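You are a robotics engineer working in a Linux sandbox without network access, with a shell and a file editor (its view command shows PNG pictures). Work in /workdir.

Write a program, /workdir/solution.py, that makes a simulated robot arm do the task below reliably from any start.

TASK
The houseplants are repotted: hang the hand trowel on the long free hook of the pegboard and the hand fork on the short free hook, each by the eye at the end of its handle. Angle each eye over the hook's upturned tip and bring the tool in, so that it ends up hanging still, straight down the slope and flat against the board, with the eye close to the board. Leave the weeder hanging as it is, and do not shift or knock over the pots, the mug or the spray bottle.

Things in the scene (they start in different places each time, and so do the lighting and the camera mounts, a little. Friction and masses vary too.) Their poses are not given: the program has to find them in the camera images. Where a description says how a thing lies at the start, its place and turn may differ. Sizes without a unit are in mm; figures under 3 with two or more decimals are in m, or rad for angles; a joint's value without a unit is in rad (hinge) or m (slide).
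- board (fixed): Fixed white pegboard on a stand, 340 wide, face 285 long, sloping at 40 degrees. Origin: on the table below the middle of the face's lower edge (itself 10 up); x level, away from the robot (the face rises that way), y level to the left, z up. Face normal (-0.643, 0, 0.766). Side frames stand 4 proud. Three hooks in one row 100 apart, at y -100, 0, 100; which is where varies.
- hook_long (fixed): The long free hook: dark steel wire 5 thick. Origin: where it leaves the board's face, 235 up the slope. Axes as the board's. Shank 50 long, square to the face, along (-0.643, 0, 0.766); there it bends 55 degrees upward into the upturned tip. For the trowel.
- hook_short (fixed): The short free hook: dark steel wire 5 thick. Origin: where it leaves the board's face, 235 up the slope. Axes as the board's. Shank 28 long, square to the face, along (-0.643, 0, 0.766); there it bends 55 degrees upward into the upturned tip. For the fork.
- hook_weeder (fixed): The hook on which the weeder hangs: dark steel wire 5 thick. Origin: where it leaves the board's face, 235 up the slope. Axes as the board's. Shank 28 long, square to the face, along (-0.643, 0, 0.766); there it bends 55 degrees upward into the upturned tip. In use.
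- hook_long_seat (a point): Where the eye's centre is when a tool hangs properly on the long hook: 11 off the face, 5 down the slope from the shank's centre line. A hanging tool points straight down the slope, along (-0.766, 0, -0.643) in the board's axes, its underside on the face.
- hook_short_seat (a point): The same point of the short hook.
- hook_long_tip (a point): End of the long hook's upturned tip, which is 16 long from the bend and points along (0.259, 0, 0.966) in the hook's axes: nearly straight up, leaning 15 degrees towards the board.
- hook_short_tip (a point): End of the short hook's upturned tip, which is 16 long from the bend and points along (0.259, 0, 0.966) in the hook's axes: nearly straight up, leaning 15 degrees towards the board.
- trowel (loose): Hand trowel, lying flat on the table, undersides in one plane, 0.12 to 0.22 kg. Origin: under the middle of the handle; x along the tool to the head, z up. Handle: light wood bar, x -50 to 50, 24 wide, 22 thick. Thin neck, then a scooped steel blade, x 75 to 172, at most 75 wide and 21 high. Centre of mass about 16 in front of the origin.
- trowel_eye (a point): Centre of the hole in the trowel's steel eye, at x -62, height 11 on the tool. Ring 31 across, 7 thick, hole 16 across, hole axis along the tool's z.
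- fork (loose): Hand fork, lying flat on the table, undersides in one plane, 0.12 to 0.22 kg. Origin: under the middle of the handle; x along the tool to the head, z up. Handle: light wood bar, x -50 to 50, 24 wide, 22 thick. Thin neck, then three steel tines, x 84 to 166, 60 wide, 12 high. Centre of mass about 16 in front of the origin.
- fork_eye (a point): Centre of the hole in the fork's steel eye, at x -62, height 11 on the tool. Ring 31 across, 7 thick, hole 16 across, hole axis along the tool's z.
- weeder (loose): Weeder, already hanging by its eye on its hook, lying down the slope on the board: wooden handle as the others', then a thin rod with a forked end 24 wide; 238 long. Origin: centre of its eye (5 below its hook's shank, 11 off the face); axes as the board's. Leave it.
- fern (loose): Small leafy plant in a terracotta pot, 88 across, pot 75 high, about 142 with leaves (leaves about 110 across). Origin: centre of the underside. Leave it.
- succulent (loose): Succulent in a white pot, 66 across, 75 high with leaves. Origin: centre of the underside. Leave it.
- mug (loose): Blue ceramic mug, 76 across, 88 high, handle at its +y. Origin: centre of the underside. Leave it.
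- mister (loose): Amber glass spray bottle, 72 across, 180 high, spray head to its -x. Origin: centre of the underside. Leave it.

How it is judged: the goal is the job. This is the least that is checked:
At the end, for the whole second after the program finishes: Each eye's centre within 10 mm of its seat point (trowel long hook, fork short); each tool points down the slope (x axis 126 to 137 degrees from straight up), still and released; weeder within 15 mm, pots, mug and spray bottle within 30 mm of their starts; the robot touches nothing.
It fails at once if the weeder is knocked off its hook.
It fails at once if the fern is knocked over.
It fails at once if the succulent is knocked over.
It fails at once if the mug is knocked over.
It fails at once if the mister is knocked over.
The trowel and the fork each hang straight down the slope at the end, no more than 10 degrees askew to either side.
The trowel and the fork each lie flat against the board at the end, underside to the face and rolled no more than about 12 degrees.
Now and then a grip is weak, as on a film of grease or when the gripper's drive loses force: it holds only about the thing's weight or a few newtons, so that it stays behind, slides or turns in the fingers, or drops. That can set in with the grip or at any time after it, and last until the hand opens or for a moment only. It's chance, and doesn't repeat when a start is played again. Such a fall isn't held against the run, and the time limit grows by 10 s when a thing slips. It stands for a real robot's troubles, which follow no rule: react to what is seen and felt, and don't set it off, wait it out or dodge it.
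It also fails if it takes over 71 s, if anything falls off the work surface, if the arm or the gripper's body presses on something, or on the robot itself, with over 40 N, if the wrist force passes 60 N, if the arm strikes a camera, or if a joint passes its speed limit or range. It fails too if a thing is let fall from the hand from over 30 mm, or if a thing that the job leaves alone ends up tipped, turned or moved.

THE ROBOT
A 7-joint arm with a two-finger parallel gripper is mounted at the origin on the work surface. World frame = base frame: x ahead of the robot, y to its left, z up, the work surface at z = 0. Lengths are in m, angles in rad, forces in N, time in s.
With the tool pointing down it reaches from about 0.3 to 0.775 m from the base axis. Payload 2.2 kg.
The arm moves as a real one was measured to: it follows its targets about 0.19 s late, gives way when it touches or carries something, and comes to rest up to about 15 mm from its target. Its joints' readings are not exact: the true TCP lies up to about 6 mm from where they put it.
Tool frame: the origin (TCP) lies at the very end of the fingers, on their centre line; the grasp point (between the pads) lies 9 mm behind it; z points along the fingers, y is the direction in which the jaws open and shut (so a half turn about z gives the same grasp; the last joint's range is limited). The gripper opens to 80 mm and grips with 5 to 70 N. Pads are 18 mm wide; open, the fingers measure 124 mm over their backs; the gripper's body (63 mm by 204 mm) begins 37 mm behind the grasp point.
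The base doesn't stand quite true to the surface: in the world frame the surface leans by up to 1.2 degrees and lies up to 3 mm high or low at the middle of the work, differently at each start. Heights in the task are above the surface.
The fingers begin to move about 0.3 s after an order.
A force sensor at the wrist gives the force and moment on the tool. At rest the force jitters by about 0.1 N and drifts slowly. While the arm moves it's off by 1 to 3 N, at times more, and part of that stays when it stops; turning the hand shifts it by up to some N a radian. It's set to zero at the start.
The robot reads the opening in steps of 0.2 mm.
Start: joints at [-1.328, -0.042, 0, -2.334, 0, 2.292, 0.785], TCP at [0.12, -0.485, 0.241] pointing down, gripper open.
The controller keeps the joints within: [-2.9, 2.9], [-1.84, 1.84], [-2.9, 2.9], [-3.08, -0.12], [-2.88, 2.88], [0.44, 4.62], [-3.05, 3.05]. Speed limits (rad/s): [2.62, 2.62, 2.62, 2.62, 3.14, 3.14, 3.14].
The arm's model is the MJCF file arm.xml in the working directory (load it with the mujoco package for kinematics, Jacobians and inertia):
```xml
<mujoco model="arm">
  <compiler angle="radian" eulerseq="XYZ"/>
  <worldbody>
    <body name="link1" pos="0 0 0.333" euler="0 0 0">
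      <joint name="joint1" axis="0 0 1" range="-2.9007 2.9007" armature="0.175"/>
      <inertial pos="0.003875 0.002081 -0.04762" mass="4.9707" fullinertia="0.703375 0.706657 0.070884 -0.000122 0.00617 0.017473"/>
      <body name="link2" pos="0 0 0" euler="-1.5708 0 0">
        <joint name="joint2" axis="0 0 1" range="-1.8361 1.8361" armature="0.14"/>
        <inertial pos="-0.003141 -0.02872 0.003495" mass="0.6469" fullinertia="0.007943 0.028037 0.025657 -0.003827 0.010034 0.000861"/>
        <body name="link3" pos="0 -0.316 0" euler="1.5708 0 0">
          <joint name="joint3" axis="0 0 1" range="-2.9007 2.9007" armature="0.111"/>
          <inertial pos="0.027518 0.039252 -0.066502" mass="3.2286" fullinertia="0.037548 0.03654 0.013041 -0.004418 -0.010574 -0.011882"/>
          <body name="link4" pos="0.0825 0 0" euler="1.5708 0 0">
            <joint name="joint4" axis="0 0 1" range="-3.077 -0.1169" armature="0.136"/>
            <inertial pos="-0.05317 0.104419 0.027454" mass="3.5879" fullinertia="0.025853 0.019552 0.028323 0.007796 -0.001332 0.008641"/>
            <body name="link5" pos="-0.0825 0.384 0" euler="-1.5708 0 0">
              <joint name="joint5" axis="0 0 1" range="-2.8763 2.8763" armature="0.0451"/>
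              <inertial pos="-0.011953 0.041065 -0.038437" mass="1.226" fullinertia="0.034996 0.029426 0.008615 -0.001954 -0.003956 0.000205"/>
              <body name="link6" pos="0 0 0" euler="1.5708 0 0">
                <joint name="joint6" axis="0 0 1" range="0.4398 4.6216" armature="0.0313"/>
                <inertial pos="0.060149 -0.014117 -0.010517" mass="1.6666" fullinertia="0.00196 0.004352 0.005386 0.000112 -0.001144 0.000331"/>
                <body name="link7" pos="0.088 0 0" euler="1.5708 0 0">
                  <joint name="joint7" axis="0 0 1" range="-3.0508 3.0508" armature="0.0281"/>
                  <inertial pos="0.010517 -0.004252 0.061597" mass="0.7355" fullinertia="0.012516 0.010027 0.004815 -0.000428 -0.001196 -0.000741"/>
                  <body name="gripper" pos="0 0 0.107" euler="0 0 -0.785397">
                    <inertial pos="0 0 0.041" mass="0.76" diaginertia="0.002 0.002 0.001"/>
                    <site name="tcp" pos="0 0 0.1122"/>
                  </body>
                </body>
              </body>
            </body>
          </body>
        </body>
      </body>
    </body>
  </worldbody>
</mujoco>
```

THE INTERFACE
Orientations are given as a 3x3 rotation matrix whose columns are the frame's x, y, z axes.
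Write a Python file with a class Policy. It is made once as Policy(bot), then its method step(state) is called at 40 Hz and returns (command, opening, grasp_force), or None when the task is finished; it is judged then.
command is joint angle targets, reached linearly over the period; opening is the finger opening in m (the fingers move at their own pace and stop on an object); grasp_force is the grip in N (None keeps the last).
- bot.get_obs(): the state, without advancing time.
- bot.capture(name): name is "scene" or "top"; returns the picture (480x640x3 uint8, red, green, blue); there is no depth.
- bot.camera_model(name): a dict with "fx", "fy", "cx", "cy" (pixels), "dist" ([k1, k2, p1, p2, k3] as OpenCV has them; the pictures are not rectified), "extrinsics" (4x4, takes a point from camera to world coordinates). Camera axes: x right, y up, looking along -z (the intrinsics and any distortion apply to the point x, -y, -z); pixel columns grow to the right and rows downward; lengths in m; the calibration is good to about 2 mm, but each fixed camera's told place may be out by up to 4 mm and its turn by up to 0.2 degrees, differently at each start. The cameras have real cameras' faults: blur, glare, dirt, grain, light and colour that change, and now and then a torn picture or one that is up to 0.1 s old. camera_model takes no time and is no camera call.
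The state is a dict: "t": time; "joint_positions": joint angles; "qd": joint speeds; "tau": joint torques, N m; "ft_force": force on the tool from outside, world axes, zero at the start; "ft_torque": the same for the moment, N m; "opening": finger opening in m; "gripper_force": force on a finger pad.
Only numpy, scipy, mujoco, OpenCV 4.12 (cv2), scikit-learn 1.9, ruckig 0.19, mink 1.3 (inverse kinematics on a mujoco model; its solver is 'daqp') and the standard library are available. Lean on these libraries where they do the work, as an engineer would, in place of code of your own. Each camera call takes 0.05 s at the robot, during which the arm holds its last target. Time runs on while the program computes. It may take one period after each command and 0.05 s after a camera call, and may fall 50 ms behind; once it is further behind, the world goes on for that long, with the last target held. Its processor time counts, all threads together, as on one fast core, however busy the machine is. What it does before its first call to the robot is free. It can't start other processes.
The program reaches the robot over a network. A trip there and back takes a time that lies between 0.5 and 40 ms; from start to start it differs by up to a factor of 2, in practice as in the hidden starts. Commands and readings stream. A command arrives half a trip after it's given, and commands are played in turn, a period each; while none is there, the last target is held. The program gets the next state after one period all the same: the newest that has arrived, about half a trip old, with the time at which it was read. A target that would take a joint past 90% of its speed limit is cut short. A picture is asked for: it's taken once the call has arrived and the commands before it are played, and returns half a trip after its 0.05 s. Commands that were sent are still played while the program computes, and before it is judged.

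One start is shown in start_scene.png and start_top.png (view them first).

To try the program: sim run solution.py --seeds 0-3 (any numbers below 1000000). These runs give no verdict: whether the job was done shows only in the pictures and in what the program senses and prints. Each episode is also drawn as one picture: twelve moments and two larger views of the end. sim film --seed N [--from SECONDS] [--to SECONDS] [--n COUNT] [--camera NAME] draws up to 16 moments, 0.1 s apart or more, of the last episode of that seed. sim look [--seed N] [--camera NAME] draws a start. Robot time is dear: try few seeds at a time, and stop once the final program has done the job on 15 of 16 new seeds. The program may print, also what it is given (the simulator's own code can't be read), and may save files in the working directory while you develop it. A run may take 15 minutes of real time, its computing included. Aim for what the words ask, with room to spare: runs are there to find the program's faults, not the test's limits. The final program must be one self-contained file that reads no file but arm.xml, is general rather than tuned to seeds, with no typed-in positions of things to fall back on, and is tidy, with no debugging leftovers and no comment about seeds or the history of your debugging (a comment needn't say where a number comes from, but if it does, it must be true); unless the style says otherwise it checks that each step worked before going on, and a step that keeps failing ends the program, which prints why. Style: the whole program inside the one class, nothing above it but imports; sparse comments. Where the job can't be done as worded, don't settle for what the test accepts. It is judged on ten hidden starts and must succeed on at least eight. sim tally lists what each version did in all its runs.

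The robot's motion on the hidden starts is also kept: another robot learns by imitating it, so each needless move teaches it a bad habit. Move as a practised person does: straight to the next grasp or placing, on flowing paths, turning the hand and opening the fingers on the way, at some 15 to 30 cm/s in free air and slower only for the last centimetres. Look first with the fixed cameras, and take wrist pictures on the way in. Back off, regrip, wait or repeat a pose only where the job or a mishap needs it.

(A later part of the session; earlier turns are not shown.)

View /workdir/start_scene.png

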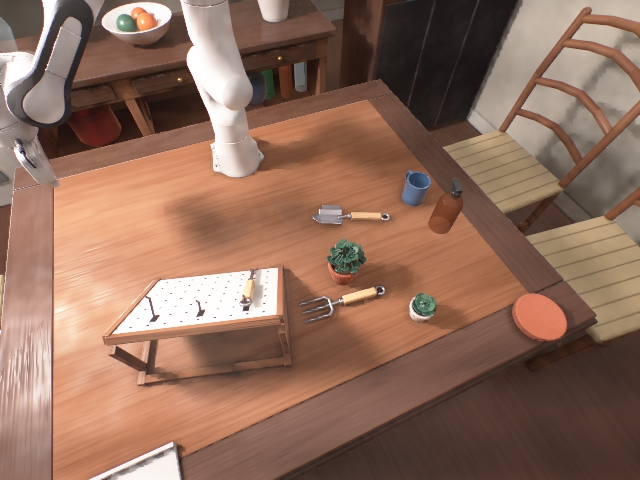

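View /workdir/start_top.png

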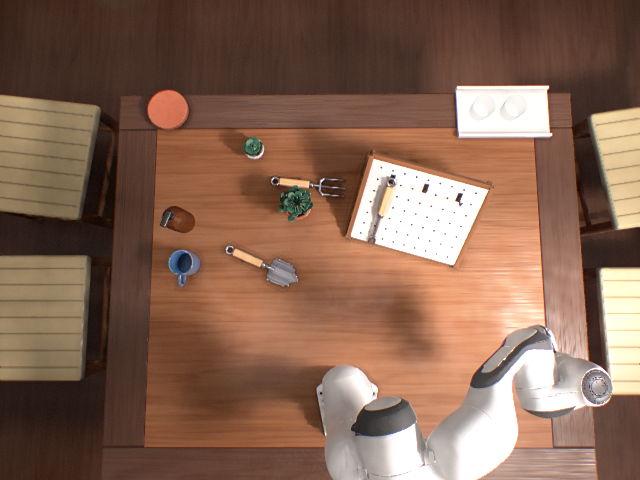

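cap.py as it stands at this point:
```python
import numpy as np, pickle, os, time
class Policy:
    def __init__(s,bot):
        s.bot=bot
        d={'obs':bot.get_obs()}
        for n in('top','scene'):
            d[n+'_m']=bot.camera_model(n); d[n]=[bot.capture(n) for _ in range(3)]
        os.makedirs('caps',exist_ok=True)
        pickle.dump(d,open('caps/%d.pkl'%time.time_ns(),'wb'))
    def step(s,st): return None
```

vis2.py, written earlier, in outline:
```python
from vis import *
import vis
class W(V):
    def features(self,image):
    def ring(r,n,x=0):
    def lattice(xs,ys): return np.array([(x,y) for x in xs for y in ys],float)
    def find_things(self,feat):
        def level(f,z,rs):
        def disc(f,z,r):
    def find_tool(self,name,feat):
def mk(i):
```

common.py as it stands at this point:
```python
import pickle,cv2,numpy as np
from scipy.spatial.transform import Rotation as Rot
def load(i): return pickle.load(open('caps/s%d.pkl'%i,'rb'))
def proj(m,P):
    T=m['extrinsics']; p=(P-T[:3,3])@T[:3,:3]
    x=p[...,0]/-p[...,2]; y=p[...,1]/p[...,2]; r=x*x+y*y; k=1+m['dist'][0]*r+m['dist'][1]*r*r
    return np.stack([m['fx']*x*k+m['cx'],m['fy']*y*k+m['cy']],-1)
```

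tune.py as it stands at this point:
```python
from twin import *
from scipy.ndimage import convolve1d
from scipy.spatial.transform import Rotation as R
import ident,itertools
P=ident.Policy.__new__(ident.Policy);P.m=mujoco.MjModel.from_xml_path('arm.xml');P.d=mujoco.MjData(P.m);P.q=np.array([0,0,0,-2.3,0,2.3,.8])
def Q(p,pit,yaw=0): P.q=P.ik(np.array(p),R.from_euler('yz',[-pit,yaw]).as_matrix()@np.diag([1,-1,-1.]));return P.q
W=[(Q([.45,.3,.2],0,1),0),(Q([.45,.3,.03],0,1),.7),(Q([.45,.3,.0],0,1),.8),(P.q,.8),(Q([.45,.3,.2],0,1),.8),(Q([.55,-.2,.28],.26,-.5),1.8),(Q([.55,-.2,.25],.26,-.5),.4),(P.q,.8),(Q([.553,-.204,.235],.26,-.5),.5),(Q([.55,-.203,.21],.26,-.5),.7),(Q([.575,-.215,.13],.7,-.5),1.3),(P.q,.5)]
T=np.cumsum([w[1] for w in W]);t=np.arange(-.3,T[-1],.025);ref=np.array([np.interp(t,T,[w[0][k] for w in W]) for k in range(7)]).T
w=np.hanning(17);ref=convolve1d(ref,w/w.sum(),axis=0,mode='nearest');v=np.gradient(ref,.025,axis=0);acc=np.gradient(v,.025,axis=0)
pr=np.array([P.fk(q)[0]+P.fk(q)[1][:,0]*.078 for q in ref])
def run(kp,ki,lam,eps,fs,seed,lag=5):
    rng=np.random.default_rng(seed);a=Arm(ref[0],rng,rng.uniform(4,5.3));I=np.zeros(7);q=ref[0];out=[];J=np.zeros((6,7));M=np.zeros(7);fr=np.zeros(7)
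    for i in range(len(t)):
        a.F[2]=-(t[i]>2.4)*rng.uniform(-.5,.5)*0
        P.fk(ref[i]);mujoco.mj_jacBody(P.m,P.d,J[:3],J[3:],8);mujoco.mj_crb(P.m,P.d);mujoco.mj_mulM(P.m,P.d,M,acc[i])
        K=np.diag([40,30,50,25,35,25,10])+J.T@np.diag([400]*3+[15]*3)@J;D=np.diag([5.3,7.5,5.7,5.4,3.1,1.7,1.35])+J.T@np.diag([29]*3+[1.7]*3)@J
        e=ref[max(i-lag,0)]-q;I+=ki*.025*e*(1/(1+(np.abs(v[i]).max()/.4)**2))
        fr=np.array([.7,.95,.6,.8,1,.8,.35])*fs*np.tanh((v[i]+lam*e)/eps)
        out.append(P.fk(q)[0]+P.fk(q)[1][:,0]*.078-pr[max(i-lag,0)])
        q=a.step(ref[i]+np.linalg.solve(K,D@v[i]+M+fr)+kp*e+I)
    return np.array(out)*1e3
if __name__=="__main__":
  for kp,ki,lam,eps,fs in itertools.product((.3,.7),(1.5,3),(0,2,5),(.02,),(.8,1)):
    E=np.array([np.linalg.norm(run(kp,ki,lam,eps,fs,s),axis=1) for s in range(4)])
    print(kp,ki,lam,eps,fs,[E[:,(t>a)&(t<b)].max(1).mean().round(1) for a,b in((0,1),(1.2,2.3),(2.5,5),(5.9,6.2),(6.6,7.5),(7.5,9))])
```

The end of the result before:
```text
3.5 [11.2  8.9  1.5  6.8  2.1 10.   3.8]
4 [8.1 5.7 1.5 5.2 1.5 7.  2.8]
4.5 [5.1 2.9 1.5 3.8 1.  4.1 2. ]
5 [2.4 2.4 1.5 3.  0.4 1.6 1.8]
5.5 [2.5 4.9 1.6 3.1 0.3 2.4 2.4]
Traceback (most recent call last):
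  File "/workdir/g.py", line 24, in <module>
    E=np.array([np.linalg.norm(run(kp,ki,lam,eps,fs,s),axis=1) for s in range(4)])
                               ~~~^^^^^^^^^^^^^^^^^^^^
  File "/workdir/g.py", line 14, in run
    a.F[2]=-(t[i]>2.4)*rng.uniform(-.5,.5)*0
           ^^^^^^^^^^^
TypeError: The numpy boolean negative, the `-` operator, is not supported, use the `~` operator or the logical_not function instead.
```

```bash
cd /workdir; sed -i '/a.F\[2\]/d; s/rng.uniform(4,5.3)/rng.uniform(4.3,5.7)/' tune.py; OMP_NUM_THREADS=1 python tune.py | sed 's/np.float64//g'
```

```text
0.3 1.5 0 0.02 0.8 [(1.5), (1.9), (4.4), (2.2), (1.9), (3.7)]
0.3 1.5 0 0.02 1 [(1.8), (1.4), (3.9), (2.2), (2.2), (3.3)]
0.3 1.5 2 0.02 0.8 [(1.5), (1.8), (4.1), (1.8), (1.5), (3.4)]
0.3 1.5 2 0.02 1 [(1.8), (1.3), (3.8), (1.9), (1.7), (2.9)]
0.3 1.5 5 0.02 0.8 [(1.5), (1.8), (4.0), (1.4), (1.4), (3.0)]
0.3 1.5 5 0.02 1 [(1.8), (1.3), (3.8), (1.5), (1.7), (2.6)]
0.3 3 0 0.02 0.8 [(1.6), (1.8), (4.7), (1.8), (2.7), (3.3)]
0.3 3 0 0.02 1 [(1.7), (1.3), (4.2), (1.8), (3.0), (2.9)]
0.3 3 2 0.02 0.8 [(1.6), (1.7), (4.4), (1.2), (2.0), (3.4)]
0.3 3 2 0.02 1 [(1.7), (1.3), (4.1), (1.5), (2.2), (3.1)]
0.3 3 5 0.02 0.8 [(1.6), (1.7), (4.3), (0.8), (1.6), (3.2)]
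0.3 3 5 0.02 1 [(1.7), (1.3), (4.1), (1.3), (2.0), (2.9)]
0.7 1.5 0 0.02 0.8 [(1.5), (1.7), (3.8), (1.7), (1.6), (2.7)]
0.7 1.5 0 0.02 1 [(1.7), (1.4), (3.6), (1.7), (1.9), (2.6)]
0.7 1.5 2 0.02 0.8 [(1.5), (1.7), (3.7), (1.3), (1.6), (2.5)]
0.7 1.5 2 0.02 1 [(1.7), (1.4), (3.5), (1.4), (1.7), (2.5)]
0.7 1.5 5 0.02 0.8 [(1.5), (1.7), (3.5), (1.0), (1.5), (2.3)]
0.7 1.5 5 0.02 1 [(1.7), (1.3), (3.4), (1.2), (1.8), (2.2)]
0.7 3 0 0.02 0.8 [(1.5), (1.6), (4.2), (1.1), (2.2), (3.1)]
0.7 3 0 0.02 1 [(1.7), (1.4), (3.9), (1.3), (2.7), (3.1)]
0.7 3 2 0.02 0.8 [(1.5), (1.6), (4.0), (1.1), (1.8), (2.8)]
0.7 3 2 0.02 1 [(1.7), (1.4), (3.9), (1.2), (2.0), (2.7)]
0.7 3 5 0.02 0.8 [(1.5), (1.6), (3.7), (0.8), (1.8), (2.5)]
0.7 3 5 0.02 1 [(1.7), (1.4), (3.5), (1.0), (2.1), (2.4)]
```

```bash
cd /workdir; cat > cap.py <<'E'
import pickle
class Policy:
    def __init__(s,bot):
        d={'obs':bot.get_obs()}
        for n in('top','scene'):
            d[n+'_m']=bot.camera_model(n); d[n]=[bot.capture(n) for _ in range(3)]
        k='%.6f'%d['top_m']['extrinsics'][0,3]; print('key',k)
        pickle.dump(d,open('caps/k%s.pkl'%k,'wb'))
    def step(s,st): return None
E
sim run cap.py --seeds 16-39 > o.txt; python - <<'E'
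import re,os
for s,k in re.findall(r'seed (\d+): ran.*?key (\S+)',open('o.txt').read(),re.S): os.rename('caps/k%s.pkl'%k,'caps/s%s.pkl'%s)
E
cat > g.py <<'E'
from vis2 import *
o=[];o2=[]
for i in (1,7,10,15):
    v,p=mk(i); v.find_board(p); f={c:v.features(p[c]) for c in p}; v.find_things(f); r=[]
    for n in('trowel','fork'):
        T=v.find_tool(n,f); x,y=np.meshgrid(np.arange(-.1,.2,.0005),np.arange(.05,-.05,-.0005))
        r.append(cv2.remap(p['scene'],v.project('scene',v.apply(T,np.dstack([x,y,x*0+.011]))).astype('f4'),None,cv2.INTER_CUBIC))
    for n in('mister','fern','mug'):
        c=np.r_[v.things[n],0]; d=v.cam['scene']['extrinsics'][:2,3]-c[:2]; d/=np.linalg.norm(d)
        x,z=np.meshgrid(np.arange(-.1,.1,.001),np.arange(.2,0,-.001))
        r.append(cv2.remap(p['scene'],v.project('scene',v.apply(v.table,c+np.dstack([-d[1]*x,d[0]*x,z]))).astype('f4'),None,cv2.INTER_CUBIC))
    o.append(np.hstack(r))
cv2.imwrite('z.png',np.vstack(o)[...,::-1].clip(0,255))
E
python g.py
```

View /workdir/z.png

```text
[ WARN:0@4.529] global loadsave.cpp:1063 imwrite_ Unsupported depth image for selected encoder is fallbacked to CV_8U.
```

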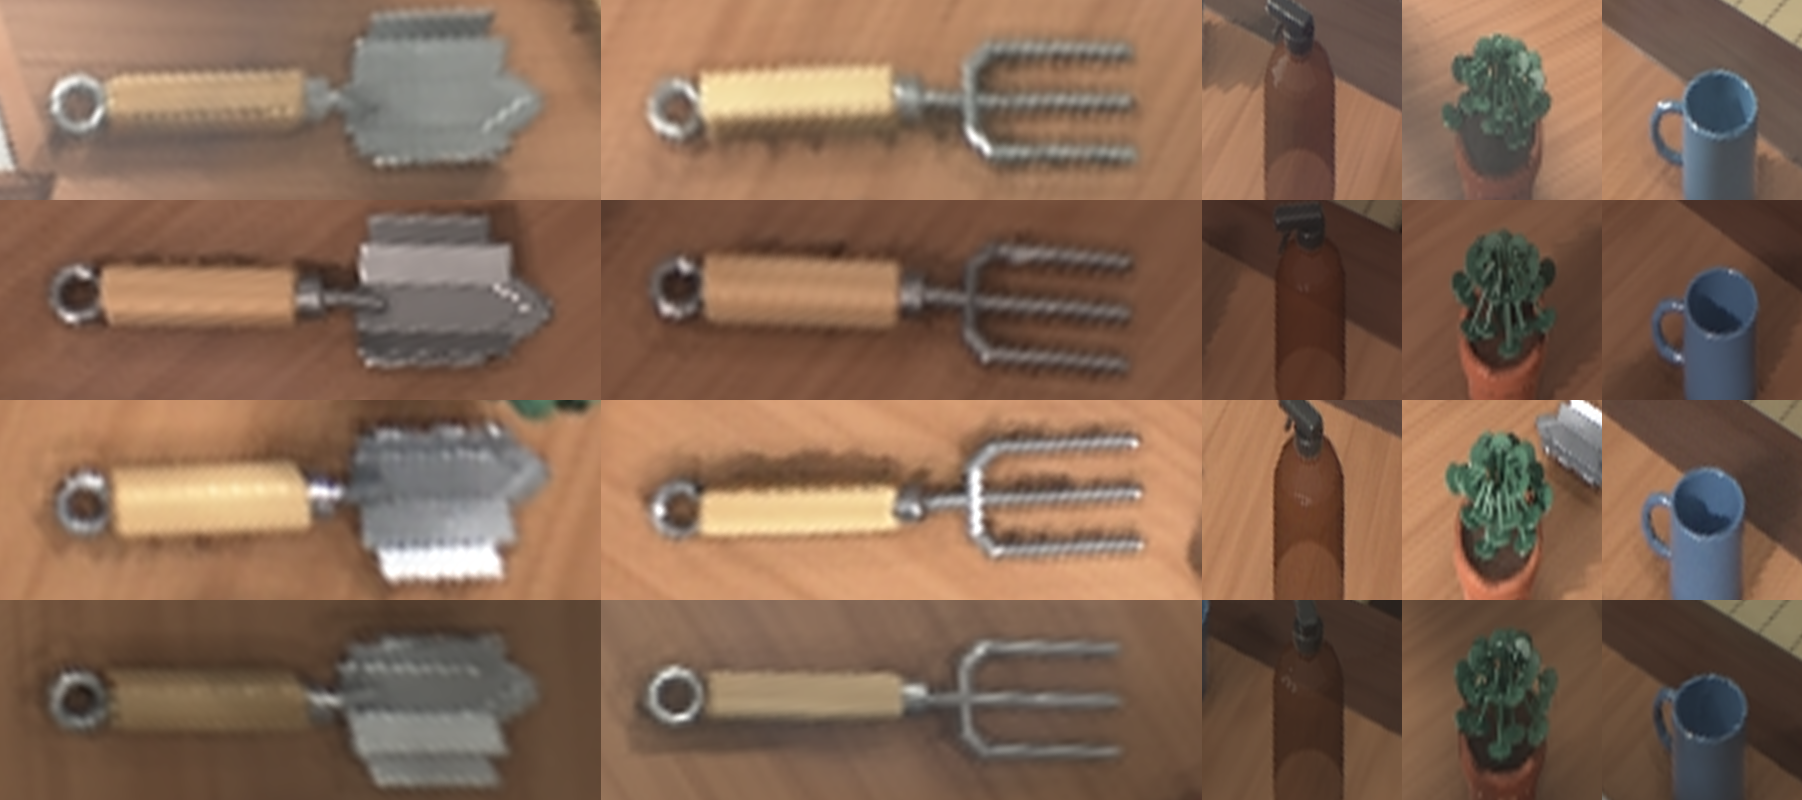

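```bash
cd /workdir; cat > solution.py <<'E'
from collections import deque
from itertools import product

import cv2
import mink
import mujoco
import numpy as np
from scipy.ndimage import convolve1d
from scipy.optimize import least_squares
from scipy.spatial import ConvexHull, cKDTree
from scipy.spatial.transform import Rotation


class Policy:
    """Hangs the trowel and the fork on their hooks. Poses are 4x4 matrices, lengths in m."""

    class Mishap(Exception):
        """A step did not work; it may be tried again."""

    class Stop(Exception):
        """The job cannot go on."""

    DT = 0.025
    CAMS = ("top", "scene")
    CELL = 0.004
    GRID = np.stack(np.meshgrid(np.arange(0.1, 0.9, CELL), np.arange(-0.6, 0.68, CELL), indexing="ij"), -1)

    # Face frame: x down the slope, z out of the face, so a hanging tool has its axes.
    SLOPE = np.radians(40)
    HOLES = np.stack(np.meshgrid(np.linspace(-0.024, -0.261, 7), np.linspace(-0.14, 0.14, 9), [0], indexing="ij"), -1)[:, :, 0]
    HOOK_X = -0.235
    SLOTS = (-0.1, 0.0, 0.1)
    SHANK = {"trowel": 0.050, "fork": 0.028, "weeder": 0.028}
    TIP = np.array([-np.sin(np.radians(55)), 0, np.cos(np.radians(55))])
    TIP_LENGTH = 0.016
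    EYE = np.array([-0.062, 0, 0.011])
    BALANCE = 0.016

    # Stacks of upright cylinders: radius, bottom, top.
    SHAPES = {
        "fern": [(0.038, 0, 0.03), (0.044, 0.03, 0.075), (0.058, 0.07, 0.145)],
        "succulent": [(0.034, 0, 0.077)],
        "mug": [(0.038, 0, 0.088)],
        "mug handle": [(0.016, 0.015, 0.08)],
        "mister": [(0.036, 0, 0.135), (0.042, 0.135, 0.18)],
    }
    MARGIN = 0.025

    # Impedance, friction and delay of the arm, fitted to a recorded motion.
    STIFFNESS = np.diag([40, 30, 50, 25, 35, 25, 10]), np.diag([400] * 3 + [15] * 3)
    DAMPING = np.diag([5.3, 7.5, 5.7, 5.4, 3.1, 1.7, 1.35]), np.diag([29] * 3 + [1.7] * 3)
    FRICTION = np.array([0.63, 0.85, 0.55, 0.72, 0.9, 0.72, 0.32])
    LAG = 5
    Q_LOW = np.array([-2.8, -1.74, -2.8, -3.0, -2.78, 0.54, -2.92])
    Q_HIGH = np.array([2.8, 1.74, 2.8, -0.35, 2.78, 4.52, 2.92])
    Q_SPEED = np.array([1.2, 1.2, 1.2, 1.2, 1.6, 1.6, 1.8])
    SPEED = 0.3
    GRIP = 60.0
    TIP_GAP = 0.003

    def __init__(self, bot):
        cv2.setNumThreads(1)
        self.bot = bot
        self.model = mujoco.MjModel.from_xml_path("arm.xml")
        self.data = mujoco.MjData(self.model)
        self.config = mink.Configuration(self.model)
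        self.reach = mink.FrameTask("tcp", "site", position_cost=1.0, orientation_cost=0.3, lm_damping=0.02)
        self.posture = mink.PostureTask(self.model, cost=[0, 0, 0.02, 0, 0, 0, 0])
        self.posture.set_target(np.zeros(7))
        self.rng = np.random.default_rng(0)
        self.table = np.eye(4)
        self.lying = {}
        self.hung = []
        self.held = None
        self.opening = 0.08
        self.trim = np.zeros(7)
        self.forces = deque(maxlen=40)
        self.cam = {c: bot.camera_model(c) for c in self.CAMS}
        self.state = bot.get_obs()
        self.rest_at(self.state["joint_positions"])
        self.job = self.run()

    def step(self, state):
        self.state = state
        self.forces.append(state["ft_force"])
        try:
            return next(self.job, None)
        except self.Stop as why:
            print(f"Stopped at {state['t']:.1f} s: {why}")
            return None

    # ---- geometry ----

    @staticmethod
    def pose(p=(0, 0, 0), r=(0, 0, 0)):
        """One pose, or many, from positions and rotation vectors."""
        p, r = np.broadcast_arrays(np.asarray(p, float), np.asarray(r, float))
        T = np.zeros(p.shape[:-1] + (4, 4))
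        T[..., :3, :3] = Rotation.from_rotvec(r.reshape(-1, 3).copy()).as_matrix().reshape(p.shape + (3,))
        T[..., :3, 3], T[..., 3, 3] = p, 1
        return T

    @staticmethod
    def apply(T, points):
        turned = points @ np.swapaxes(T[..., :3, :3], -1, -2)
        return turned + (T[:3, 3] if T.ndim == 2 else T[..., None, :3, 3])

    @staticmethod
    def lattice(*axes):
        return np.array(list(product(*axes)), float)

    @staticmethod
    def circle(radius, n):
        a = np.arange(n) * 2 * np.pi / n
        return radius * np.c_[np.cos(a), np.sin(a), 0 * a]

    # ---- vision ----

    def look(self, count=1):
        return {c: np.median([self.bot.capture(c) for _ in range(count)], 0).astype("f4") for c in self.CAMS}

    def project(self, cam, points, mount=None):
        m = self.cam[cam]
        mount = m["extrinsics"] if mount is None else mount
        p = (points - mount[:3, 3]) @ mount[:3, :3]
        x, y = -p[..., 0] / p[..., 2], p[..., 1] / p[..., 2]
        r = x * x + y * y
        k = 1 + r * (m["dist"][0] + r * m["dist"][1])
        return np.stack([m["fx"] * x * k + m["cx"], m["fy"] * y * k + m["cy"]], -1)

    def sample(self, cam, image, points):
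        uv = self.project(cam, points).astype("f4")
        return cv2.remap(image, uv if uv.ndim == 3 else uv[None], None, cv2.INTER_LINEAR)

    def plan_view(self, cam, image, z):
        """The picture as a map of the plane z above the table."""
        corners = np.float32([(0, 0), (0, 300), (190, 300), (190, 0)])
        points = np.c_[self.GRID[0, 0] + corners * self.CELL, np.full(4, z)]
        uv = self.project(cam, self.apply(self.table, points)).astype("f4")
        H = cv2.getPerspectiveTransform(corners[:, ::-1].copy(), uv)
        return cv2.warpPerspective(image, H, self.GRID.shape[1::-1], flags=cv2.INTER_LINEAR | cv2.WARP_INVERSE_MAP)

    def sweep(self, terms, yaws, pad=70):
        """The place and turn at which patterns of points collect most from their maps."""
        n, m = self.GRID.shape[:2]
        terms = [(np.pad(view.astype("f4"), pad), points[:, :2]) for view, points in terms]
        best = (-np.inf,)
        for yaw in yaws:
            c, s = np.cos(yaw), np.sin(yaw)
            total = np.zeros((n, m), "f4")
            for view, points in terms:
                for i, j in np.rint(points @ [[c, s], [-s, c]] / self.CELL).astype(int) + pad:
                    total += view[i:i + n, j:j + m]
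            best = max(best, (total.max(), *self.GRID.reshape(-1, 2)[total.argmax()], yaw))
        return np.array(best[1:])

    def maximise(self, score, spread, rounds=6, count=150):
        """Cross-entropy search around zero."""
        mean, cov = np.zeros(len(spread)), np.diag(np.square(spread))
        for _ in range(rounds):
            x = self.rng.multivariate_normal(mean, cov, count)
            x[0] = mean
            elite = x[np.argsort(-score(x))[:count // 8]]
            mean, cov = elite.mean(0), 0.85 * np.cov(elite.T) + 0.15 * cov
        return mean, score(mean[None])[0]

    @staticmethod
    def dark_dots(image):
        g = cv2.GaussianBlur(image @ np.float32([0.1, 0.4, 0.5]), None, 0.9)
        xx, yy, xy = (cv2.Sobel(g, -1, a, b, ksize=3) for a, b in ((2, 0), (0, 2), (1, 1)))
        white = cv2.medianBlur(image[..., 2].astype("u1"), 9)
        blob = ((xx + yy) / 2 - np.hypot((xx - yy) / 2, xy)) * (white > 0.5 * np.percentile(white[::4, ::4], 99))
        v, u = np.array(np.nonzero(((blob == cv2.dilate(blob, np.ones((5, 5)))) & (blob > 0))[1:-1, 1:-1])) + 1
        keep = np.argsort(-blob[v, u])[:160]
        v, u = v[keep], u[keep]

        def vertex(a, b, c):
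            return np.clip((a - c) / (2 * (a - 2 * b + c) + 1e-6), -0.5, 0.5)

        return np.c_[u + vertex(g[v, u - 1], g[v, u], g[v, u + 1]), v + vertex(g[v - 1, u], g[v, u], g[v + 1, u])]

    def find_board(self, pictures):
        """Fits the board, the table's lean and both camera mounts to the peg holes."""
        face = self.pose((0, 0, 0.01), (0, -self.SLOPE, 0)) @ self.pose(r=(0, 0, np.pi))
        rows, holes = self.apply(face, self.HOLES), self.HOLES.reshape(-1, 3)
        dots = {c: self.dark_dots(pictures[c]) for c in self.CAMS}
        votes = {}
        for c in self.CAMS:
            marks = np.zeros(pictures[c].shape[:2], "f4")
            marks[tuple(np.rint(dots[c][:, ::-1]).astype(int).T)] = 40
            votes[c] = np.minimum(cv2.GaussianBlur(marks, None, 2.5), 1)
        terms = [(sum(self.plan_view(c, votes[c], row[0, 2]) for c in self.CAMS), row) for row in rows]
        x = guess = np.r_[self.sweep(terms, np.radians(np.arange(-90, 90, 2.5))), np.zeros(15)]
        sigma = np.r_[1, 1, 1, 0.002, 0.01, 0.01, ([0.002] * 3 + [0.0015] * 3) * 2]

        def unpack(x):
            lean, place, *mounts = self.pose([(0.5, 0, x[3]), (x[0] - 0.5, x[1], 0), x[6:9], x[12:15]],
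                                             [(x[4], x[5], 0), (0, 0, x[2]), x[9:12], x[15:18]])
            return lean, lean @ place @ face, {c: self.cam[c]["extrinsics"] @ d for c, d in zip(self.CAMS, mounts)}

        def residual(x):
            _, board, mounts = unpack(x)
            e = np.concatenate([self.project(c, self.apply(board, p), mounts[c]) - uv for c, (p, uv) in pairs.items()])
            e = e.ravel() / 0.3
            return np.r_[e / (1 + (e / 2) ** 2) ** 0.25, (x - guess) / sigma]

        for slack, gate in ((6, 3.0), (0, 1.2)):
            _, board, mounts = unpack(x)
            shifts, pairs = self.lattice(*[range(-slack, slack + 1)] * 2), {}
            for c in self.CAMS:
                uv = self.project(c, self.apply(board, holes), mounts[c])
                gap, index = cKDTree(dots[c]).query(uv + shifts[:, None], distance_upper_bound=gate)
                k = np.minimum(gap, gate).sum(1).argmin()
                pairs[c] = holes[gap[k] < gate], dots[c][index[k][gap[k] < gate]]
            if sum(len(p) for p, _ in pairs.values()) < 45:
                raise self.Mishap("the pegboard was not found")
            x = least_squares(residual, x, x_scale=0.01, method="lm", ftol=1e-3).x
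        lean, self.face, mounts = unpack(x)
        self.table = lean @ self.pose((-0.5, 0, 0))
        self.cam = {c: dict(self.cam[c], extrinsics=mounts[c]) for c in self.CAMS}

    def find_hooks(self, pictures):
        """The weeder's slot shows a yellow handle; of the other two, one has the longer wire."""
        def colour(cam, points):
            return np.log(self.sample(cam, pictures[cam], self.apply(self.face, points))[0] + 12)

        def yellow(y):
            handle = self.lattice(np.linspace(-0.2, -0.13, 8), [y], [0.02])
            return sum((colour(c, handle) @ [0.5, 0.5, -1]).mean() for c in self.CAMS)

        def wire(y, name):
            bend = np.array([self.HOOK_X, y, self.SHANK[name]])
            line = np.r_[bend + np.outer([0, 4, 8, 12, 15], self.TIP) / 1e3, bend - self.lattice([0], [0], [0.004, 0.008])]
            around = np.median([colour("scene", line + d).mean(1) for d in self.circle(0.014, 8)], 0)
            return (around - colour("scene", line).mean(1)).mean()

        a, b, weeder = sorted(self.SLOTS, key=yellow)
        if wire(a, "trowel") + wire(b, "fork") < wire(b, "trowel") + wire(a, "fork"):
            a, b = b, a
        if min(wire(a, "trowel"), wire(b, "fork")) < 0.05:
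            raise self.Mishap("the free hooks were not found")
        self.slot = {"trowel": a, "fork": b, "weeder": weeder}

    @staticmethod
    def table_cues(image):
        """Maps of how much each pixel stands out from the wood around it, by kind of thing."""
        red, green, blue = cv2.split(cv2.log(cv2.GaussianBlur(image, None, 0.7) + 12))
        raw = cv2.merge([blue - red, green - red, green - 4.3])
        wood = cv2.medianBlur(np.clip(raw[2::4, 2::4] * 80 + 128, 0, 255).astype("u1"), 25)
        cool, pale, light = cv2.split(raw - cv2.resize((wood.astype("f4") - 128) / 80, image.shape[1::-1]))
        leaf = np.clip(np.minimum(pale - 0.45 * cool, pale - 0.05) / 0.12, 0, 1)
        bare = 1 - np.clip(2 * leaf - 1, 0, 1)
        return {"leaf": leaf,
                "steel": np.clip(cool / 0.35, -0.3, 1) * bare,
                "handle": np.clip(light / 0.25, -0.5, 1),
                "blue": np.clip((blue - red + 0.1) / 0.25, 0, 1) * np.clip(cool / 0.15, 0, 1) * bare,
                "amber": np.clip(-light / 0.4, 0, 1) * np.clip(0.3 - pale / 0.15, 0, 1)}

    def find_tool(self, name, cues):
        """Pose of a tool lying on the table."""
        def at(xs, ys):
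            return self.lattice(xs, ys, [0]) / 1e3

        eye = self.EYE * [1, 1, 0]
        if name == "fork":
            head, gaps = at([102, 120, 140, 158], [-26.5, 0, 26.5]), np.r_[at([105, 122, 140, 157], [-13, 13]), at([110, 150], [-41, 41])]
        else:
            head, gaps = np.r_[at([88, 110, 135], [-27, -13, 13, 27]), at([150, 163], [0])], np.r_[at([90, 115, 140], [-47, 47]), at([166], [-24, 24]), at([184], [0])]
        parts = [("steel", 0.011, 0.45, np.r_[self.circle(0.012, 8)[1:] + eye, at([56, 66], [0])]),
                 ("steel", 0.011, -0.45, np.r_[self.circle(0.023, 8)[2:7] + eye, at([-30, 0, 30, 62], [-22, 22]), at([-40, -15, 15, 42], [0])]),
                 ("steel", 0.011, 0.55, head), ("steel", 0.011, -0.55, gaps),
                 ("handle", 0.016, 0.35, at([-42, -14, 14, 42], [-6, 6])),
                 ("handle", 0.016, -0.35, at([-42, -14, 14, 42], [-20, 20]))]
        terms = [(sum(self.plan_view(c, cues[c][cue], z) for c in self.CAMS) * weight / len(p), p) for cue, z, weight, p in parts]
        x, y, yaw = self.sweep(terms, np.radians(np.arange(0, 360, 5)))
        rough = self.table @ self.pose((x, y, 0), (0, 0, yaw))

        def place(d):
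            return rough @ self.pose(d * [1, 1, 0], d * [0, 0, 1])

        def score(d):
            T = place(d)
            return sum(weight * self.sample(c, cues[c][cue], self.apply(T, p + [0, 0, z])).mean(1)
                       for cue, z, weight, p in parts for c in self.CAMS) / 2

        d, fit = self.maximise(score, [0.003, 0.003, 0.03], rounds=4, count=100)
        self.note("tool", name, fit)
        if fit < 0.5:
            raise self.Mishap(f"the {name} was not found on the table")
        return place(d)

    def find_bystanders(self, cues):
        def cover(cue, radius, heights):
            k = round(radius / self.CELL)
            disc = cv2.getStructuringElement(cv2.MORPH_ELLIPSE, (2 * k + 1,) * 2).astype("f4")
            views = []
            for c in self.CAMS:
                stack = sum(self.plan_view(c, cues[c][cue], z) for z in heights) / len(heights)
                views.append(cv2.filter2D(stack, -1, disc / disc.sum()) - 0.5 * cv2.blur(stack, (6 * k + 1,) * 2))
            return (sum(views) / 2 + np.minimum(*views)) / 2

        self.things = {}
        points = self.apply(self.table, np.dstack([self.GRID, np.full(self.GRID.shape[:2], 0.01)])).reshape(-1, 3)
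        free = self.distance(points, self.solids(self.lying)).reshape(self.GRID.shape[:2]) > 0.02
        for name, cue, radius, heights in (("fern", "leaf", 0.048, [0.115]), ("succulent", "leaf", 0.028, [0.062]),
                                           ("mug", "blue", 0.036, [0.005, 0.045, 0.085]),
                                           ("mister", "amber", 0.034, [0.005, 0.06, 0.115])):
            score = cover(cue, radius, heights) * free
            self.things[name] = self.GRID.reshape(-1, 2)[score.argmax()]
            free &= np.linalg.norm(self.GRID - self.things[name], axis=-1) > radius + 0.035
            self.note("thing", name, score.max(), (score * free).max())
            if score.max() < 0.08:
                raise self.Mishap(f"the {name} was not found")
        around = self.circle(0.054, 36)
        handle = np.stack([around * k + [*self.things["mug"], z] for k, z in ((1, 0.072), (1.15, 0.06), (1.15, 0.04), (1, 0.025))])
        blue = sum(self.sample(c, cues[c]["blue"], self.apply(self.table, handle)).mean(0) for c in self.CAMS)
        self.things["mug handle"] = self.things["mug"] + around[blue.argmax(), :2]

    def survey(self):
        pictures = self.look(3)
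        self.find_board(pictures)
        self.find_hooks(pictures)
        self.background = pictures
        cues = {c: self.table_cues(pictures[c]) for c in self.CAMS}
        self.lying = {name: self.find_tool(name, cues) for name in ("trowel", "fork")}
        self.find_bystanders(cues)

    #SIGHT

    # ---- clearance ----

    def hand_points(self, opening):
        rim = np.r_[self.lattice([-0.0315, 0.0315], np.linspace(-0.102, 0.102, 13)), self.lattice([-0.016, 0, 0.016], [-0.102, 0.102])]
        body = [np.c_[rim, np.full(len(rim), z)] for z in (-0.046, -0.075, -0.105)]
        wrist = [self.circle(r, 12) - [0, 0, z] for r, z in ((0.048, 0.13), (0.05, 0.17), (0.06, 0.21), (0.08, 0.26))]
        fingers = self.lattice([-0.01, 0.01], np.array([-1, 1]) * (opening / 2 + 0.022), [-0.002, -0.025])
        return np.concatenate(body + wrist + [fingers])

    def tool_points(self, name):
        wide = 0.0375 if name == "trowel" else 0.03
        return np.r_[self.lattice(np.linspace(-0.07, 0.07, 8), [-0.013, 0.013], [0.002, 0.02]), [[-0.078, 0, 0.011]],
                     self.lattice(np.linspace(0.085, 0.145 if name == "trowel" else 0.166, 5), [-wide, wide], [0.004, 0.018]),
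                     self.lattice([0.17], [-0.01, 0.01], [0.004])]

    def solids(self, tools):
        """Boxes (frame, low corner, high corner) for the board, what is on it, and the given lying tools."""
        boxes = [(self.face, (-0.3, -0.185, -0.12), (0.003, 0.185, 0.004))]
        for name, y in self.slot.items():
            boxes.append((self.face, (-0.252, y - 0.003, 0), (-0.232, y + 0.003, self.SHANK[name] + 0.012)))
            if name == "weeder" or name in self.hung:
                boxes.append((self.face, (-0.245, y - 0.014, 0), (0, y + 0.014, 0.022)))
        for T in tools.values():
            boxes += [(T, (-0.078, -0.014, 0), (0.075, 0.014, 0.022)), (T, (0.075, -0.036, 0), (0.17, 0.036, 0.021))]
        return boxes

    def distance(self, points, boxes):
        """Distance from each point to the nearest box or bystander, negative inside."""
        def signed(*gaps):
            return np.sqrt(sum(np.maximum(g, 0) ** 2 for g in gaps)) + np.minimum(np.maximum.reduce(gaps), 0)

        flat = np.ascontiguousarray(points.reshape(-1, 3).T, "f4")
        nearest = np.full(flat.shape[1], 0.1, "f4")

        def local(T):
            return T[:3, :3].T.astype("f4") @ (flat - T[:3, 3:].astype("f4"))

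        for T, low, high in boxes:
            gaps = [np.maximum(float(a) - v, v - float(b)) for v, a, b in zip(local(T), low, high)]
            if max(g.min() for g in gaps) < 0.05:
                np.minimum(nearest, signed(*gaps), out=nearest)
        x, y, z = local(self.table)
        for name, (cx, cy) in self.things.items():
            r = np.sqrt((x - float(cx)) ** 2 + (y - float(cy)) ** 2)
            if r.min() < 0.11:
                for radius, bottom, top in self.SHAPES[name]:
                    np.minimum(nearest, signed(r - radius, np.maximum(bottom - z, z - top)), out=nearest)
        return nearest.reshape(points.shape[:-1])

    def clearance(self, poses, points, ignore=None):
        others = {name: T for name, T in self.lying.items() if name != ignore}
        return self.distance(self.apply(poses, points), self.solids(others)).min(-1)

    # ---- planning ----

    def fk(self, q):
        self.data.qpos[:] = q
        mujoco.mj_kinematics(self.model, self.data)
        T = np.eye(4)
        T[:3, :3], T[:3, 3] = self.data.site_xmat[0].reshape(3, 3), self.data.site_xpos[0]
        return T

    def ik(self, T, seed=None):
        if seed is None:
            bearing = np.arctan2(T[1, 3], T[0, 3])
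            turn = bearing - np.arctan2(-T[0, 1], T[1, 1]) + np.pi + np.pi / 4
            seed = [bearing, 0.2, 0, -2.1, 0, 2.3, (turn + np.pi) % (2 * np.pi) - np.pi]
        self.config.update(np.array(seed, float))
        self.reach.set_target(mink.SE3.from_matrix(T))
        for _ in range(30):
            move = mink.solve_ik(self.config, [self.reach, self.posture], 1.0, "daqp", damping=1e-6, limits=[])
            self.config.integrate_inplace(move / max(1, np.abs(move).max() / 0.5), 1.0)
            if np.abs(move).max() < 0.003:
                break
        q = self.config.q
        if np.abs(self.fk(q) - T).max() > 0.003 or np.any(q < self.Q_LOW) or np.any(q > self.Q_HIGH):
            raise self.Mishap("a pose is out of reach")
        return q

    def chain(self, poses, seed=None):
        path = []
        for T in poses:
            seed = self.ik(T, seed)
            path.append(seed)
        return path

    def grasp(self, x, lean, side=0.0):
        """The TCP in the tool's frame: x along the handle, leaning towards the head, off centre by side."""
        x, lean, side = np.broadcast_arrays(x, lean, side)
        height = self.TIP_GAP + 0.009 * (np.cos(lean) + np.abs(np.sin(lean)))
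        return self.pose(np.stack([x, side, height], -1), lean[..., None] * [0, 1, 0]) @ self.pose((0, 0, -0.009), (np.pi, 0, 0))

    def on_hook(self, name, eye, slope):
        """Pose of a tool that slopes by the given angle, with its eye at a point relative to its hook's foot."""
        return self.face @ self.pose(np.add(eye, [self.HOOK_X, self.slot[name], 0]), (0, slope - self.SLOPE, 0)) @ self.pose(-self.EYE)

    def thread_poses(self, name):
        """Tool poses from above the tip, along the wire, to the seat."""
        bend, slope = np.array([0, 0, self.SHANK[name]]), np.radians(15)
        stations = [(bend + self.TIP * (self.TIP_LENGTH + 0.02), slope), (bend + self.TIP * (self.TIP_LENGTH + 0.006), slope),
                    (bend + self.TIP * 0.002, slope), (bend - [0, 0, 0.006], np.radians(22)),
                    ((0.001, 0, 0.016), np.radians(37)), ((0.004, 0, 0.010), self.SLOPE)]
        return np.array([self.on_hook(name, *s) for s in stations])

    def shortfall(self, gap):
        return (np.maximum(self.MARGIN - gap, 0) / 0.006) ** 2

    def plan_grasp(self, name):
        """The handiest grasp that clears the neighbours, as (cost, TCP pose, its joints, grasp, opening, fit to hang)."""
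        tool = self.lying[name]
        x, lean, side = self.lattice([-0.042, -0.034, -0.024, -0.012, -0.004, 0.006, 0.016, 0.026, 0.036, 0.044],
                                     np.radians([-50, -40, -25, -12, 0, 12, 24, 34]), [0, -0.008, 0.008, -0.016, 0.016]).T
        direct = (x > -0.013) & (lean > -0.01) & (lean < 0.45)
        awkward = np.abs(x - self.BALANCE) / 0.03 + np.abs(lean) / 0.3
        cost = np.where(direct, awkward, 5 + 0.3 * awkward) + np.abs(side) / 0.012
        opening = np.minimum(0.056 + 2 * np.abs(side), 0.08)
        poses = tool @ self.grasp(x, lean, side)
        for s in np.unique(side):
            k = side == s
            pushed = self.clearance(np.array([tool, tool @ self.pose((0, s, 0))]), self.tool_points(name), name)
            cost[k] += self.shortfall(self.clearance(poses[k], self.hand_points(opening[k][0]), name))
            cost[k] += max(self.shortfall(pushed[1]) - self.shortfall(pushed[0]), 0)
        for k in np.argsort(cost)[:12]:
            options = []
            for flip in self.pose(r=[(0, 0, 0), (0, 0, np.pi)]):
                grasp = self.grasp(x[k], lean[k]) @ flip
                try:
                    q = self.ik(poses[k] @ flip)
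                    self.ik(self.pose((0, 0, 0.1)) @ poses[k] @ flip, q)
                    end = self.chain(self.thread_poses(name)[[0, -1]] @ (grasp if direct[k] else self.grasp(self.BALANCE, 0) @ flip))[0]
                except self.Mishap:
                    continue
                turning = 0.5 * abs(q[6] - self.ref[-1][6]) + abs(end[6] - q[6])
                options.append(dict(cost=cost[k], turning=turning, pose=poses[k] @ flip, q=q, grasp=grasp, flip=flip,
                                    opening=opening[k], direct=direct[k]))
            if options and cost[k] < 25:
                self.note("grasp", name, x[k], np.degrees(lean[k]), side[k], cost[k], self.clearance(poses[k], self.hand_points(opening[k]), name))
                return min(options, key=lambda o: o["turning"])
        raise self.Mishap(f"no grasp on the {name} is clear and within reach")

    def plan_slide(self, name, tool, grasp, flip):
        """Where to draw a hemmed-in tool so that it can be gripped at its balance point."""
        moves = self.lattice(*[np.arange(-0.12, 0.121, 0.015)] * 2, [0])
        ends = tool @ self.pose(moves)
        best, hand = self.grasp(self.BALANCE, 0) @ flip, self.hand_points(0.056)
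        radius = np.linalg.norm(ends[:, :2, 3], axis=1)
        cost = np.linalg.norm(moves, axis=1) / 0.03 + self.shortfall(self.clearance(ends @ best, hand, name))
        cost += 100 * ((radius < 0.33) | (radius > 0.72))
        keep = np.argsort(cost)[:120]
        way = tool @ self.pose(moves[keep, None] * np.linspace(0, 1, 7)[:, None])
        for gaps in (self.clearance(way, self.tool_points(name), name), self.clearance(way @ grasp, hand, name)):
            cost[keep] += self.shortfall(gaps.min(1)) - self.shortfall(gaps[:, 0])
        k = keep[cost[keep].argmin()]
        self.note("slide", moves[k], cost[k])
        return ends[k]

    def column(self, T, q, points, ignore):
        """Joint waypoints rising from a pose, drifting away from whatever is close."""
        drifts = np.r_[[[0, 0, 0]], self.circle(0.015, 8), self.circle(0.035, 8)]
        heights = np.array([0.02, 0.06, 0.1, 0.14, 0.18, 0.22])
        share = np.array([0, 1, 1, 1, 1, 1])[:, None]
        poses = self.pose(drifts[:, None] * share + heights[:, None] * [0, 0, 1]) @ T
        cost = self.shortfall(self.clearance(poses, points, ignore)).sum(1) + np.linalg.norm(drifts, axis=1) / 0.03
        path = []
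        for P in poses[cost.argmin()]:
            try:
                q = self.ik(P, q)
            except self.Mishap:
                if len(path) < 2:
                    raise
                break
            path.append(q)
        return path

    def route(self, leave, arrive, points, ignore):
        """Joins two rising columns by the lowest arch that stays clear."""
        u = np.linspace(0, 1, 25)[:, None]
        options = []
        for i, j in sorted(product(range(len(leave) - 1), range(len(arrive) - 1)), key=sum):
            a, b = leave[i], arrive[j]
            arch = ((1 - u) ** 3 * a + 3 * u * (1 - u) ** 2 * (2 * leave[i + 1] - a)
                    + 3 * u ** 2 * (1 - u) * (2 * arrive[j + 1] - b) + u ** 3 * b)
            poses = np.array([self.fk(q) for q in arch])
            gaps = self.clearance(poses, points, ignore)
            need = np.minimum(min(gaps[0], gaps[-1]) - 0.002 + 0.2 * np.minimum(u, 1 - u)[:, 0], self.MARGIN + 0.01)
            spare = min((gaps - need).min(), self.apply(poses, points)[3:-3, :, 2].min() - 0.03)
            options.append((min(spare, 0), leave[:i] + list(arch) + arrive[:j][::-1]))
            if spare >= 0:
                break
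        spare, path = max(options, key=lambda o: o[0])
        self.note("route", len(options), spare)
        if spare < -0.025:
            raise self.Mishap("no clear way was found")
        return path

    # ---- motion ----

    def tcp(self):
        return self.fk(self.state["joint_positions"])

    def rest_at(self, q):
        self.ref = deque([np.array(q)] * self.LAG, maxlen=self.LAG)

    def command(self, q, v=np.zeros(7), a=np.zeros(7), firm=True):
        """One period's target: feeds forward what the soft arm would lag or sag by, and trims the rest."""
        error = self.ref[0] - self.state["joint_positions"]
        self.ref.append(q)
        self.fk(q)
        mujoco.mj_comPos(self.model, self.data)
        mujoco.mj_crb(self.model, self.data)
        J, torque = np.zeros((6, 7)), np.zeros(7)
        mujoco.mj_jacBody(self.model, self.data, J[:3], J[3:], self.model.body("gripper").id)
        mujoco.mj_mulM(self.model, self.data, torque, a)
        K, D = (joint + J.T @ flange @ J for joint, flange in (self.STIFFNESS, self.DAMPING))
        torque += D @ v + self.FRICTION * np.tanh((v + 4 * firm * error) / 0.02)
        if self.held is not None:
            mujoco.mj_jacSite(self.model, self.data, J[:3], J[3:], 0)
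            torque += 1.7 * J[2]
        if firm:
            self.trim = np.clip(self.trim + 2 * self.DT * error / (1 + (np.abs(v).max() / 0.4) ** 2), -0.03, 0.03)
        target = q + np.linalg.solve(K, torque) + 0.5 * firm * np.clip(error, -0.05, 0.05) + self.trim
        return np.clip(target, self.Q_LOW - 0.08, self.Q_HIGH + 0.08), self.opening, self.GRIP

    def hold(self, seconds, until=lambda: False, firm=True):
        for _ in range(round(seconds / self.DT)):
            if until():
                return
            yield self.command(self.ref[-1], firm=firm)

    def follow(self, legs, watch=lambda: False, blend=0.5):
        """Flows through legs of (joint waypoints, speed); returns True if watch stopped it."""
        knots, times, last = [self.ref[-1]], [0.0], self.fk(self.ref[-1])
        for path, speed in legs:
            for q in path:
                T = self.fk(q)
                seconds = max(np.linalg.norm(T[:3, 3] - last[:3, 3]) / speed,
                              (np.abs(q - knots[-1]) / self.Q_SPEED).max() / min(1, speed / 0.1), 1e-4)
                knots.append(q)
                times.append(times[-1] + seconds)
                last = T
        t = np.arange(-blend / 2, times[-1] + blend / 2 + self.DT, self.DT)
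        window = np.hanning(2 * round(blend / 2 / self.DT) + 1)
        qs = convolve1d(np.array([np.interp(t, times, k) for k in np.array(knots).T]).T, window / window.sum(), axis=0, mode="nearest")
        vs = np.gradient(qs, self.DT, axis=0)
        for q, v, a in zip(qs[1:], vs[1:], np.gradient(vs, self.DT, axis=0)[1:]):
            if self.held is not None and self.state["opening"] < 0.012:
                yield from self.brake()
                self.held = None
                raise self.Mishap("the tool slipped from the fingers")
            if np.linalg.norm(self.push()) > 25:
                self.rest_at(self.state["joint_positions"])
                raise self.Mishap("the hand ran into something")
            if watch():
                return True
            yield self.command(q, v, a)
        return False

    def brake(self):
        v = (self.ref[-1] - self.ref[-2]) / self.DT
        for share in np.linspace(1, 0, 12):
            yield self.command(self.ref[-1] + v * share * self.DT, v * share)

    def push(self):
        """The force now, less what it was a little earlier."""
        history = np.array(self.forces)
        return history[-2:].mean(0) - np.median(history[:-6][-12:] if len(history) > 6 else history, 0)

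    # ---- the job ----

    def touch_down(self, legs, T, q):
        """Runs the legs, then lowers the hand slowly to the pose until it meets the table; returns the pose there."""
        near, below = self.chain([self.pose((0, 0, dz)) @ T for dz in (0.008, -0.016)], q)

        def touched():
            return self.tcp()[2, 3] < T[2, 3] + 0.01 and self.push()[2] > 3.5

        if not (yield from self.follow(legs + [([near], 0.08), ([below], 0.025)], touched)):
            raise self.Mishap("the table was not felt")
        met = T.copy()
        met[2, 3] = self.tcp()[2, 3]
        self.note("touch", (self.tcp() - T)[:3, 3] * 1e3)
        self.rest_at(self.ik(met, q))
        return met

    def close(self, name, grasp, legs):
        self.opening = 0.0
        yield from self.follow(legs, blend=0.2)
        widths = deque(maxlen=4)

        def shut():
            widths.append(self.state["opening"])
            return len(widths) == 4 and widths[-1] < 0.04 and np.ptp(widths) < 0.0005

        yield from self.hold(1.5, shut, firm=False)
        self.note("closed", self.state["opening"], self.state["gripper_force"])
        if not 0.019 < self.state["opening"] < 0.029:
            raise self.Mishap(f"the fingers did not close on the {name}'s handle")
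        self.held = grasp

    def release(self):
        self.held, self.opening = None, 0.056
        yield from self.hold(1.0, lambda: self.state["opening"] > 0.034, firm=False)

    def way_out(self):
        """Waypoints that take the empty hand up from where it is, along its fingers at first if it is low over the board."""
        q = self.ref[-1]
        T = self.fk(q)
        if self.distance(T[None, :3, 3], self.solids({}))[0] < 0.03:
            T = self.pose(0.03 * self.face[:3, 2]) @ T
            q = self.ik(T, q)
        return [q] + self.column(T, q, self.hand_points(self.opening), None)[1:]

    def pick(self, name, plan):
        hand = self.hand_points(plan["opening"])
        down = self.column(plan["pose"], plan["q"], hand, name)
        path = self.route(self.way_out(), down[1:], hand, name)
        self.opening = plan["opening"]
        met = yield from self.touch_down([(path, self.SPEED), (down[:1], 0.15)], plan["pose"], plan["q"])
        T = self.pose((0, 0, self.TIP_GAP)) @ met
        yield from self.close(name, plan["grasp"], [([self.ik(T, plan["q"])], 0.05)])
        if not plan["direct"]:
            yield from self.draw_out(name, T, plan["flip"])

    def draw_out(self, name, T, flip):
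        """Slides a hemmed-in tool into the open and shifts the grip to its balance point."""
        tool = self.plan_slide(name, T @ np.linalg.inv(self.held), self.held, flip)
        end, lift = tool @ self.held, self.pose((0, 0, 0.006))
        path = self.chain([lift @ T, lift @ end, end], self.ref[-1])
        yield from self.follow([(path[:1], 0.06), (path[1:2], 0.15), (path[2:], 0.05)], blend=0.4)
        self.lying[name] = tool
        yield from self.release()
        grasp = self.grasp(self.BALANCE, 0) @ flip
        path = self.chain([lift @ end, lift @ tool @ grasp, tool @ grasp], self.ref[-1])
        yield from self.follow([(path[:2], 0.15), (path[2:], 0.05)], blend=0.4)
        yield from self.close(name, grasp, [(path[2:], 0.05)])

    def carry(self, name):
        q = self.ref[-1]
        load = np.r_[self.hand_points(0.024), self.apply(np.linalg.inv(self.held), self.tool_points(name))]
        up = self.column(self.fk(q), q, load, name)
        above = self.thread_poses(name)[0] @ self.held
        down = self.chain([self.pose((0, 0, dz)) @ above for dz in (0, 0.025, 0.05, 0.08)])
        path = self.route(up[1:], down, load, name)
        yield from self.follow([(up[:1], 0.12), (path[:-2], self.SPEED), (path[-2:], 0.12)])

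    #HANG
E
cat > tail.txt <<'E'
    def hang(self, name):
        yield from self.hold(0.3)
        pics = self.look()
        self.keep("hover", name, pics, self.tcp() @ np.linalg.inv(self.held))
        path = self.chain(self.thread_poses(name)[1:] @ self.held, self.ref[-1])
        yield from self.follow([(path[:1], 0.06), (path[1:3], 0.035), (path[3:], 0.04)], blend=0.3)
        yield from self.hold(0.3, firm=False)
        self.keep("seat", name, self.look(), self.tcp() @ np.linalg.inv(self.held))
        yield from self.release()
        self.hung.append(name)
        del self.lying[name]

    def run(self):
        self.survey()
        try:
            for name in ("trowel", "fork"):
                yield from self.pick(name, self.plan_grasp(name))
                yield from self.carry(name)
                yield from self.hang(name)
            yield from self.follow([(self.way_out()[:2], 0.2)])
            yield from self.hold(0.2)
        except self.Mishap as e:
            raise self.Stop(e)
E
cat > dev.py <<'E'
"""Builds run.py: the solution with logging hooks."""
import sys,re
s=open('solution.py').read().replace('    #HANG\n',open('tail.txt').read())
s+='''

import pickle,os
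_P=Policy
class Policy(_P):
    QUIET=False
    def __init__(s,bot):
        s.L=dict(steps=[],keep=[]); super().__init__(bot); s.key='%.6f'%s.cam['top']['extrinsics'][0,3]
        s.L['cam0']=s.cam
    def note(s,*a):
        if not s.QUIET and a[0] not in('thing',): print('%.2f'%s.state['t'],*[np.round(np.float64(x),3) if not isinstance(x,str) else x for x in a])
    def keep(s,tag,name,pics,T):
        s.L['keep'].append(dict(tag=tag,name=name,pics={c:p.astype('u1') for c,p in pics.items()},T=T,held=s.held,t=s.state['t'],tcp=s.tcp()))
    def step(s,st):
        r0=s.ref[0]
        try: o=super().step(st)
        except Exception:
            import traceback; traceback.print_exc(file=__import__('sys').stdout); o=None
        s.L['steps'].append((st,r0,None if o is None else o[0]))
        if o is None and not s.QUIET:
            s.L['attrs']={k:getattr(s,k,None) for k in('cam','face','table','slot','things')}
            s.L['attrs']['background']={c:p.astype('u1') for c,p in s.background.items()}
            os.makedirs('logs',exist_ok=True); pickle.dump(s.L,open('logs/k%s.pkl'%s.key,'wb')); print('key',s.key)
        return o
'''
open('run.py','w').write(s)
E
cat > go.sh <<'E'
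python dev.py; sim run run.py --seeds $1 > o.txt; cat o.txt; python - <<'P'
import re,os
for s,k in re.findall(r'seed (\d+): (?:(?!seed \d).)*?key (\S+)',open('o.txt').read(),re.S): os.rename('logs/k%s.pkl'%k,'logs/s%s.pkl'%s)
P
E
cat > off.py <<'E'
import sys,time,os; os.system('python dev.py')
from common import *
from run import Policy
class Bot:
    def __init__(s,d): s.d=d; s.n=0
    def camera_model(s,c): return s.d[c+'_m']
    def get_obs(s): return s.d['obs']
    def capture(s,c): s.n+=1; return s.d[c][s.n%3]
def make(i):
    P=Policy(Bot(load(i))); P.N=[]; P.note=lambda *a:P.N.append(a); return P
if __name__=="__main__":
  ims=[]
  for i in range(40):
    v=make(i); t=time.process_time()
    try: v.survey()
    except v.Mishap as e: print(i,e,v.N); continue
    print(i,'%.2f'%(time.process_time()-t),list(v.slot.values()),' '.join('%s %s'%(a[1],np.round(np.float64(a[2:]),2)) for a in v.N))
    im=cv2.resize(v.background['top'][...,::-1].astype('u1'),None,fx=2,fy=2)
    def dr(P,col): cv2.polylines(im,[np.rint(v.project('top',P)*2+.5).astype('i4')],True,col)
    for n,sh in v.SHAPES.items():
        for r,z in((sh[0][0],sh[0][1]),(sh[-1][0],sh[-1][2]-.02)): dr(v.apply(v.table,v.circle(r,20)+[*v.things[n],z]),(255,255,0))
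    for n,T in v.lying.items():
        col=(0,0,255) if n=='fork' else (255,0,0)
        dr(v.apply(T,np.array([[-.062,0,.01],[.17,0,.01]])),col); dr(v.apply(v.face,v.circle(.02,12)+[-.235,v.slot[n],0]),col)
    ims.append(cv2.resize(im[220:660,220:1080],None,fx=.6,fy=.6,interpolation=cv2.INTER_AREA))
  ims+=[ims[0]*0]*(40-len(ims))
  for k in(0,1): cv2.imwrite('z%d.png'%k,np.vstack([np.hstack(ims[i:i+4]) for i in range(20*k,20*k+20,4)]))
E
export OMP_NUM_THREADS=1; python off.py
```

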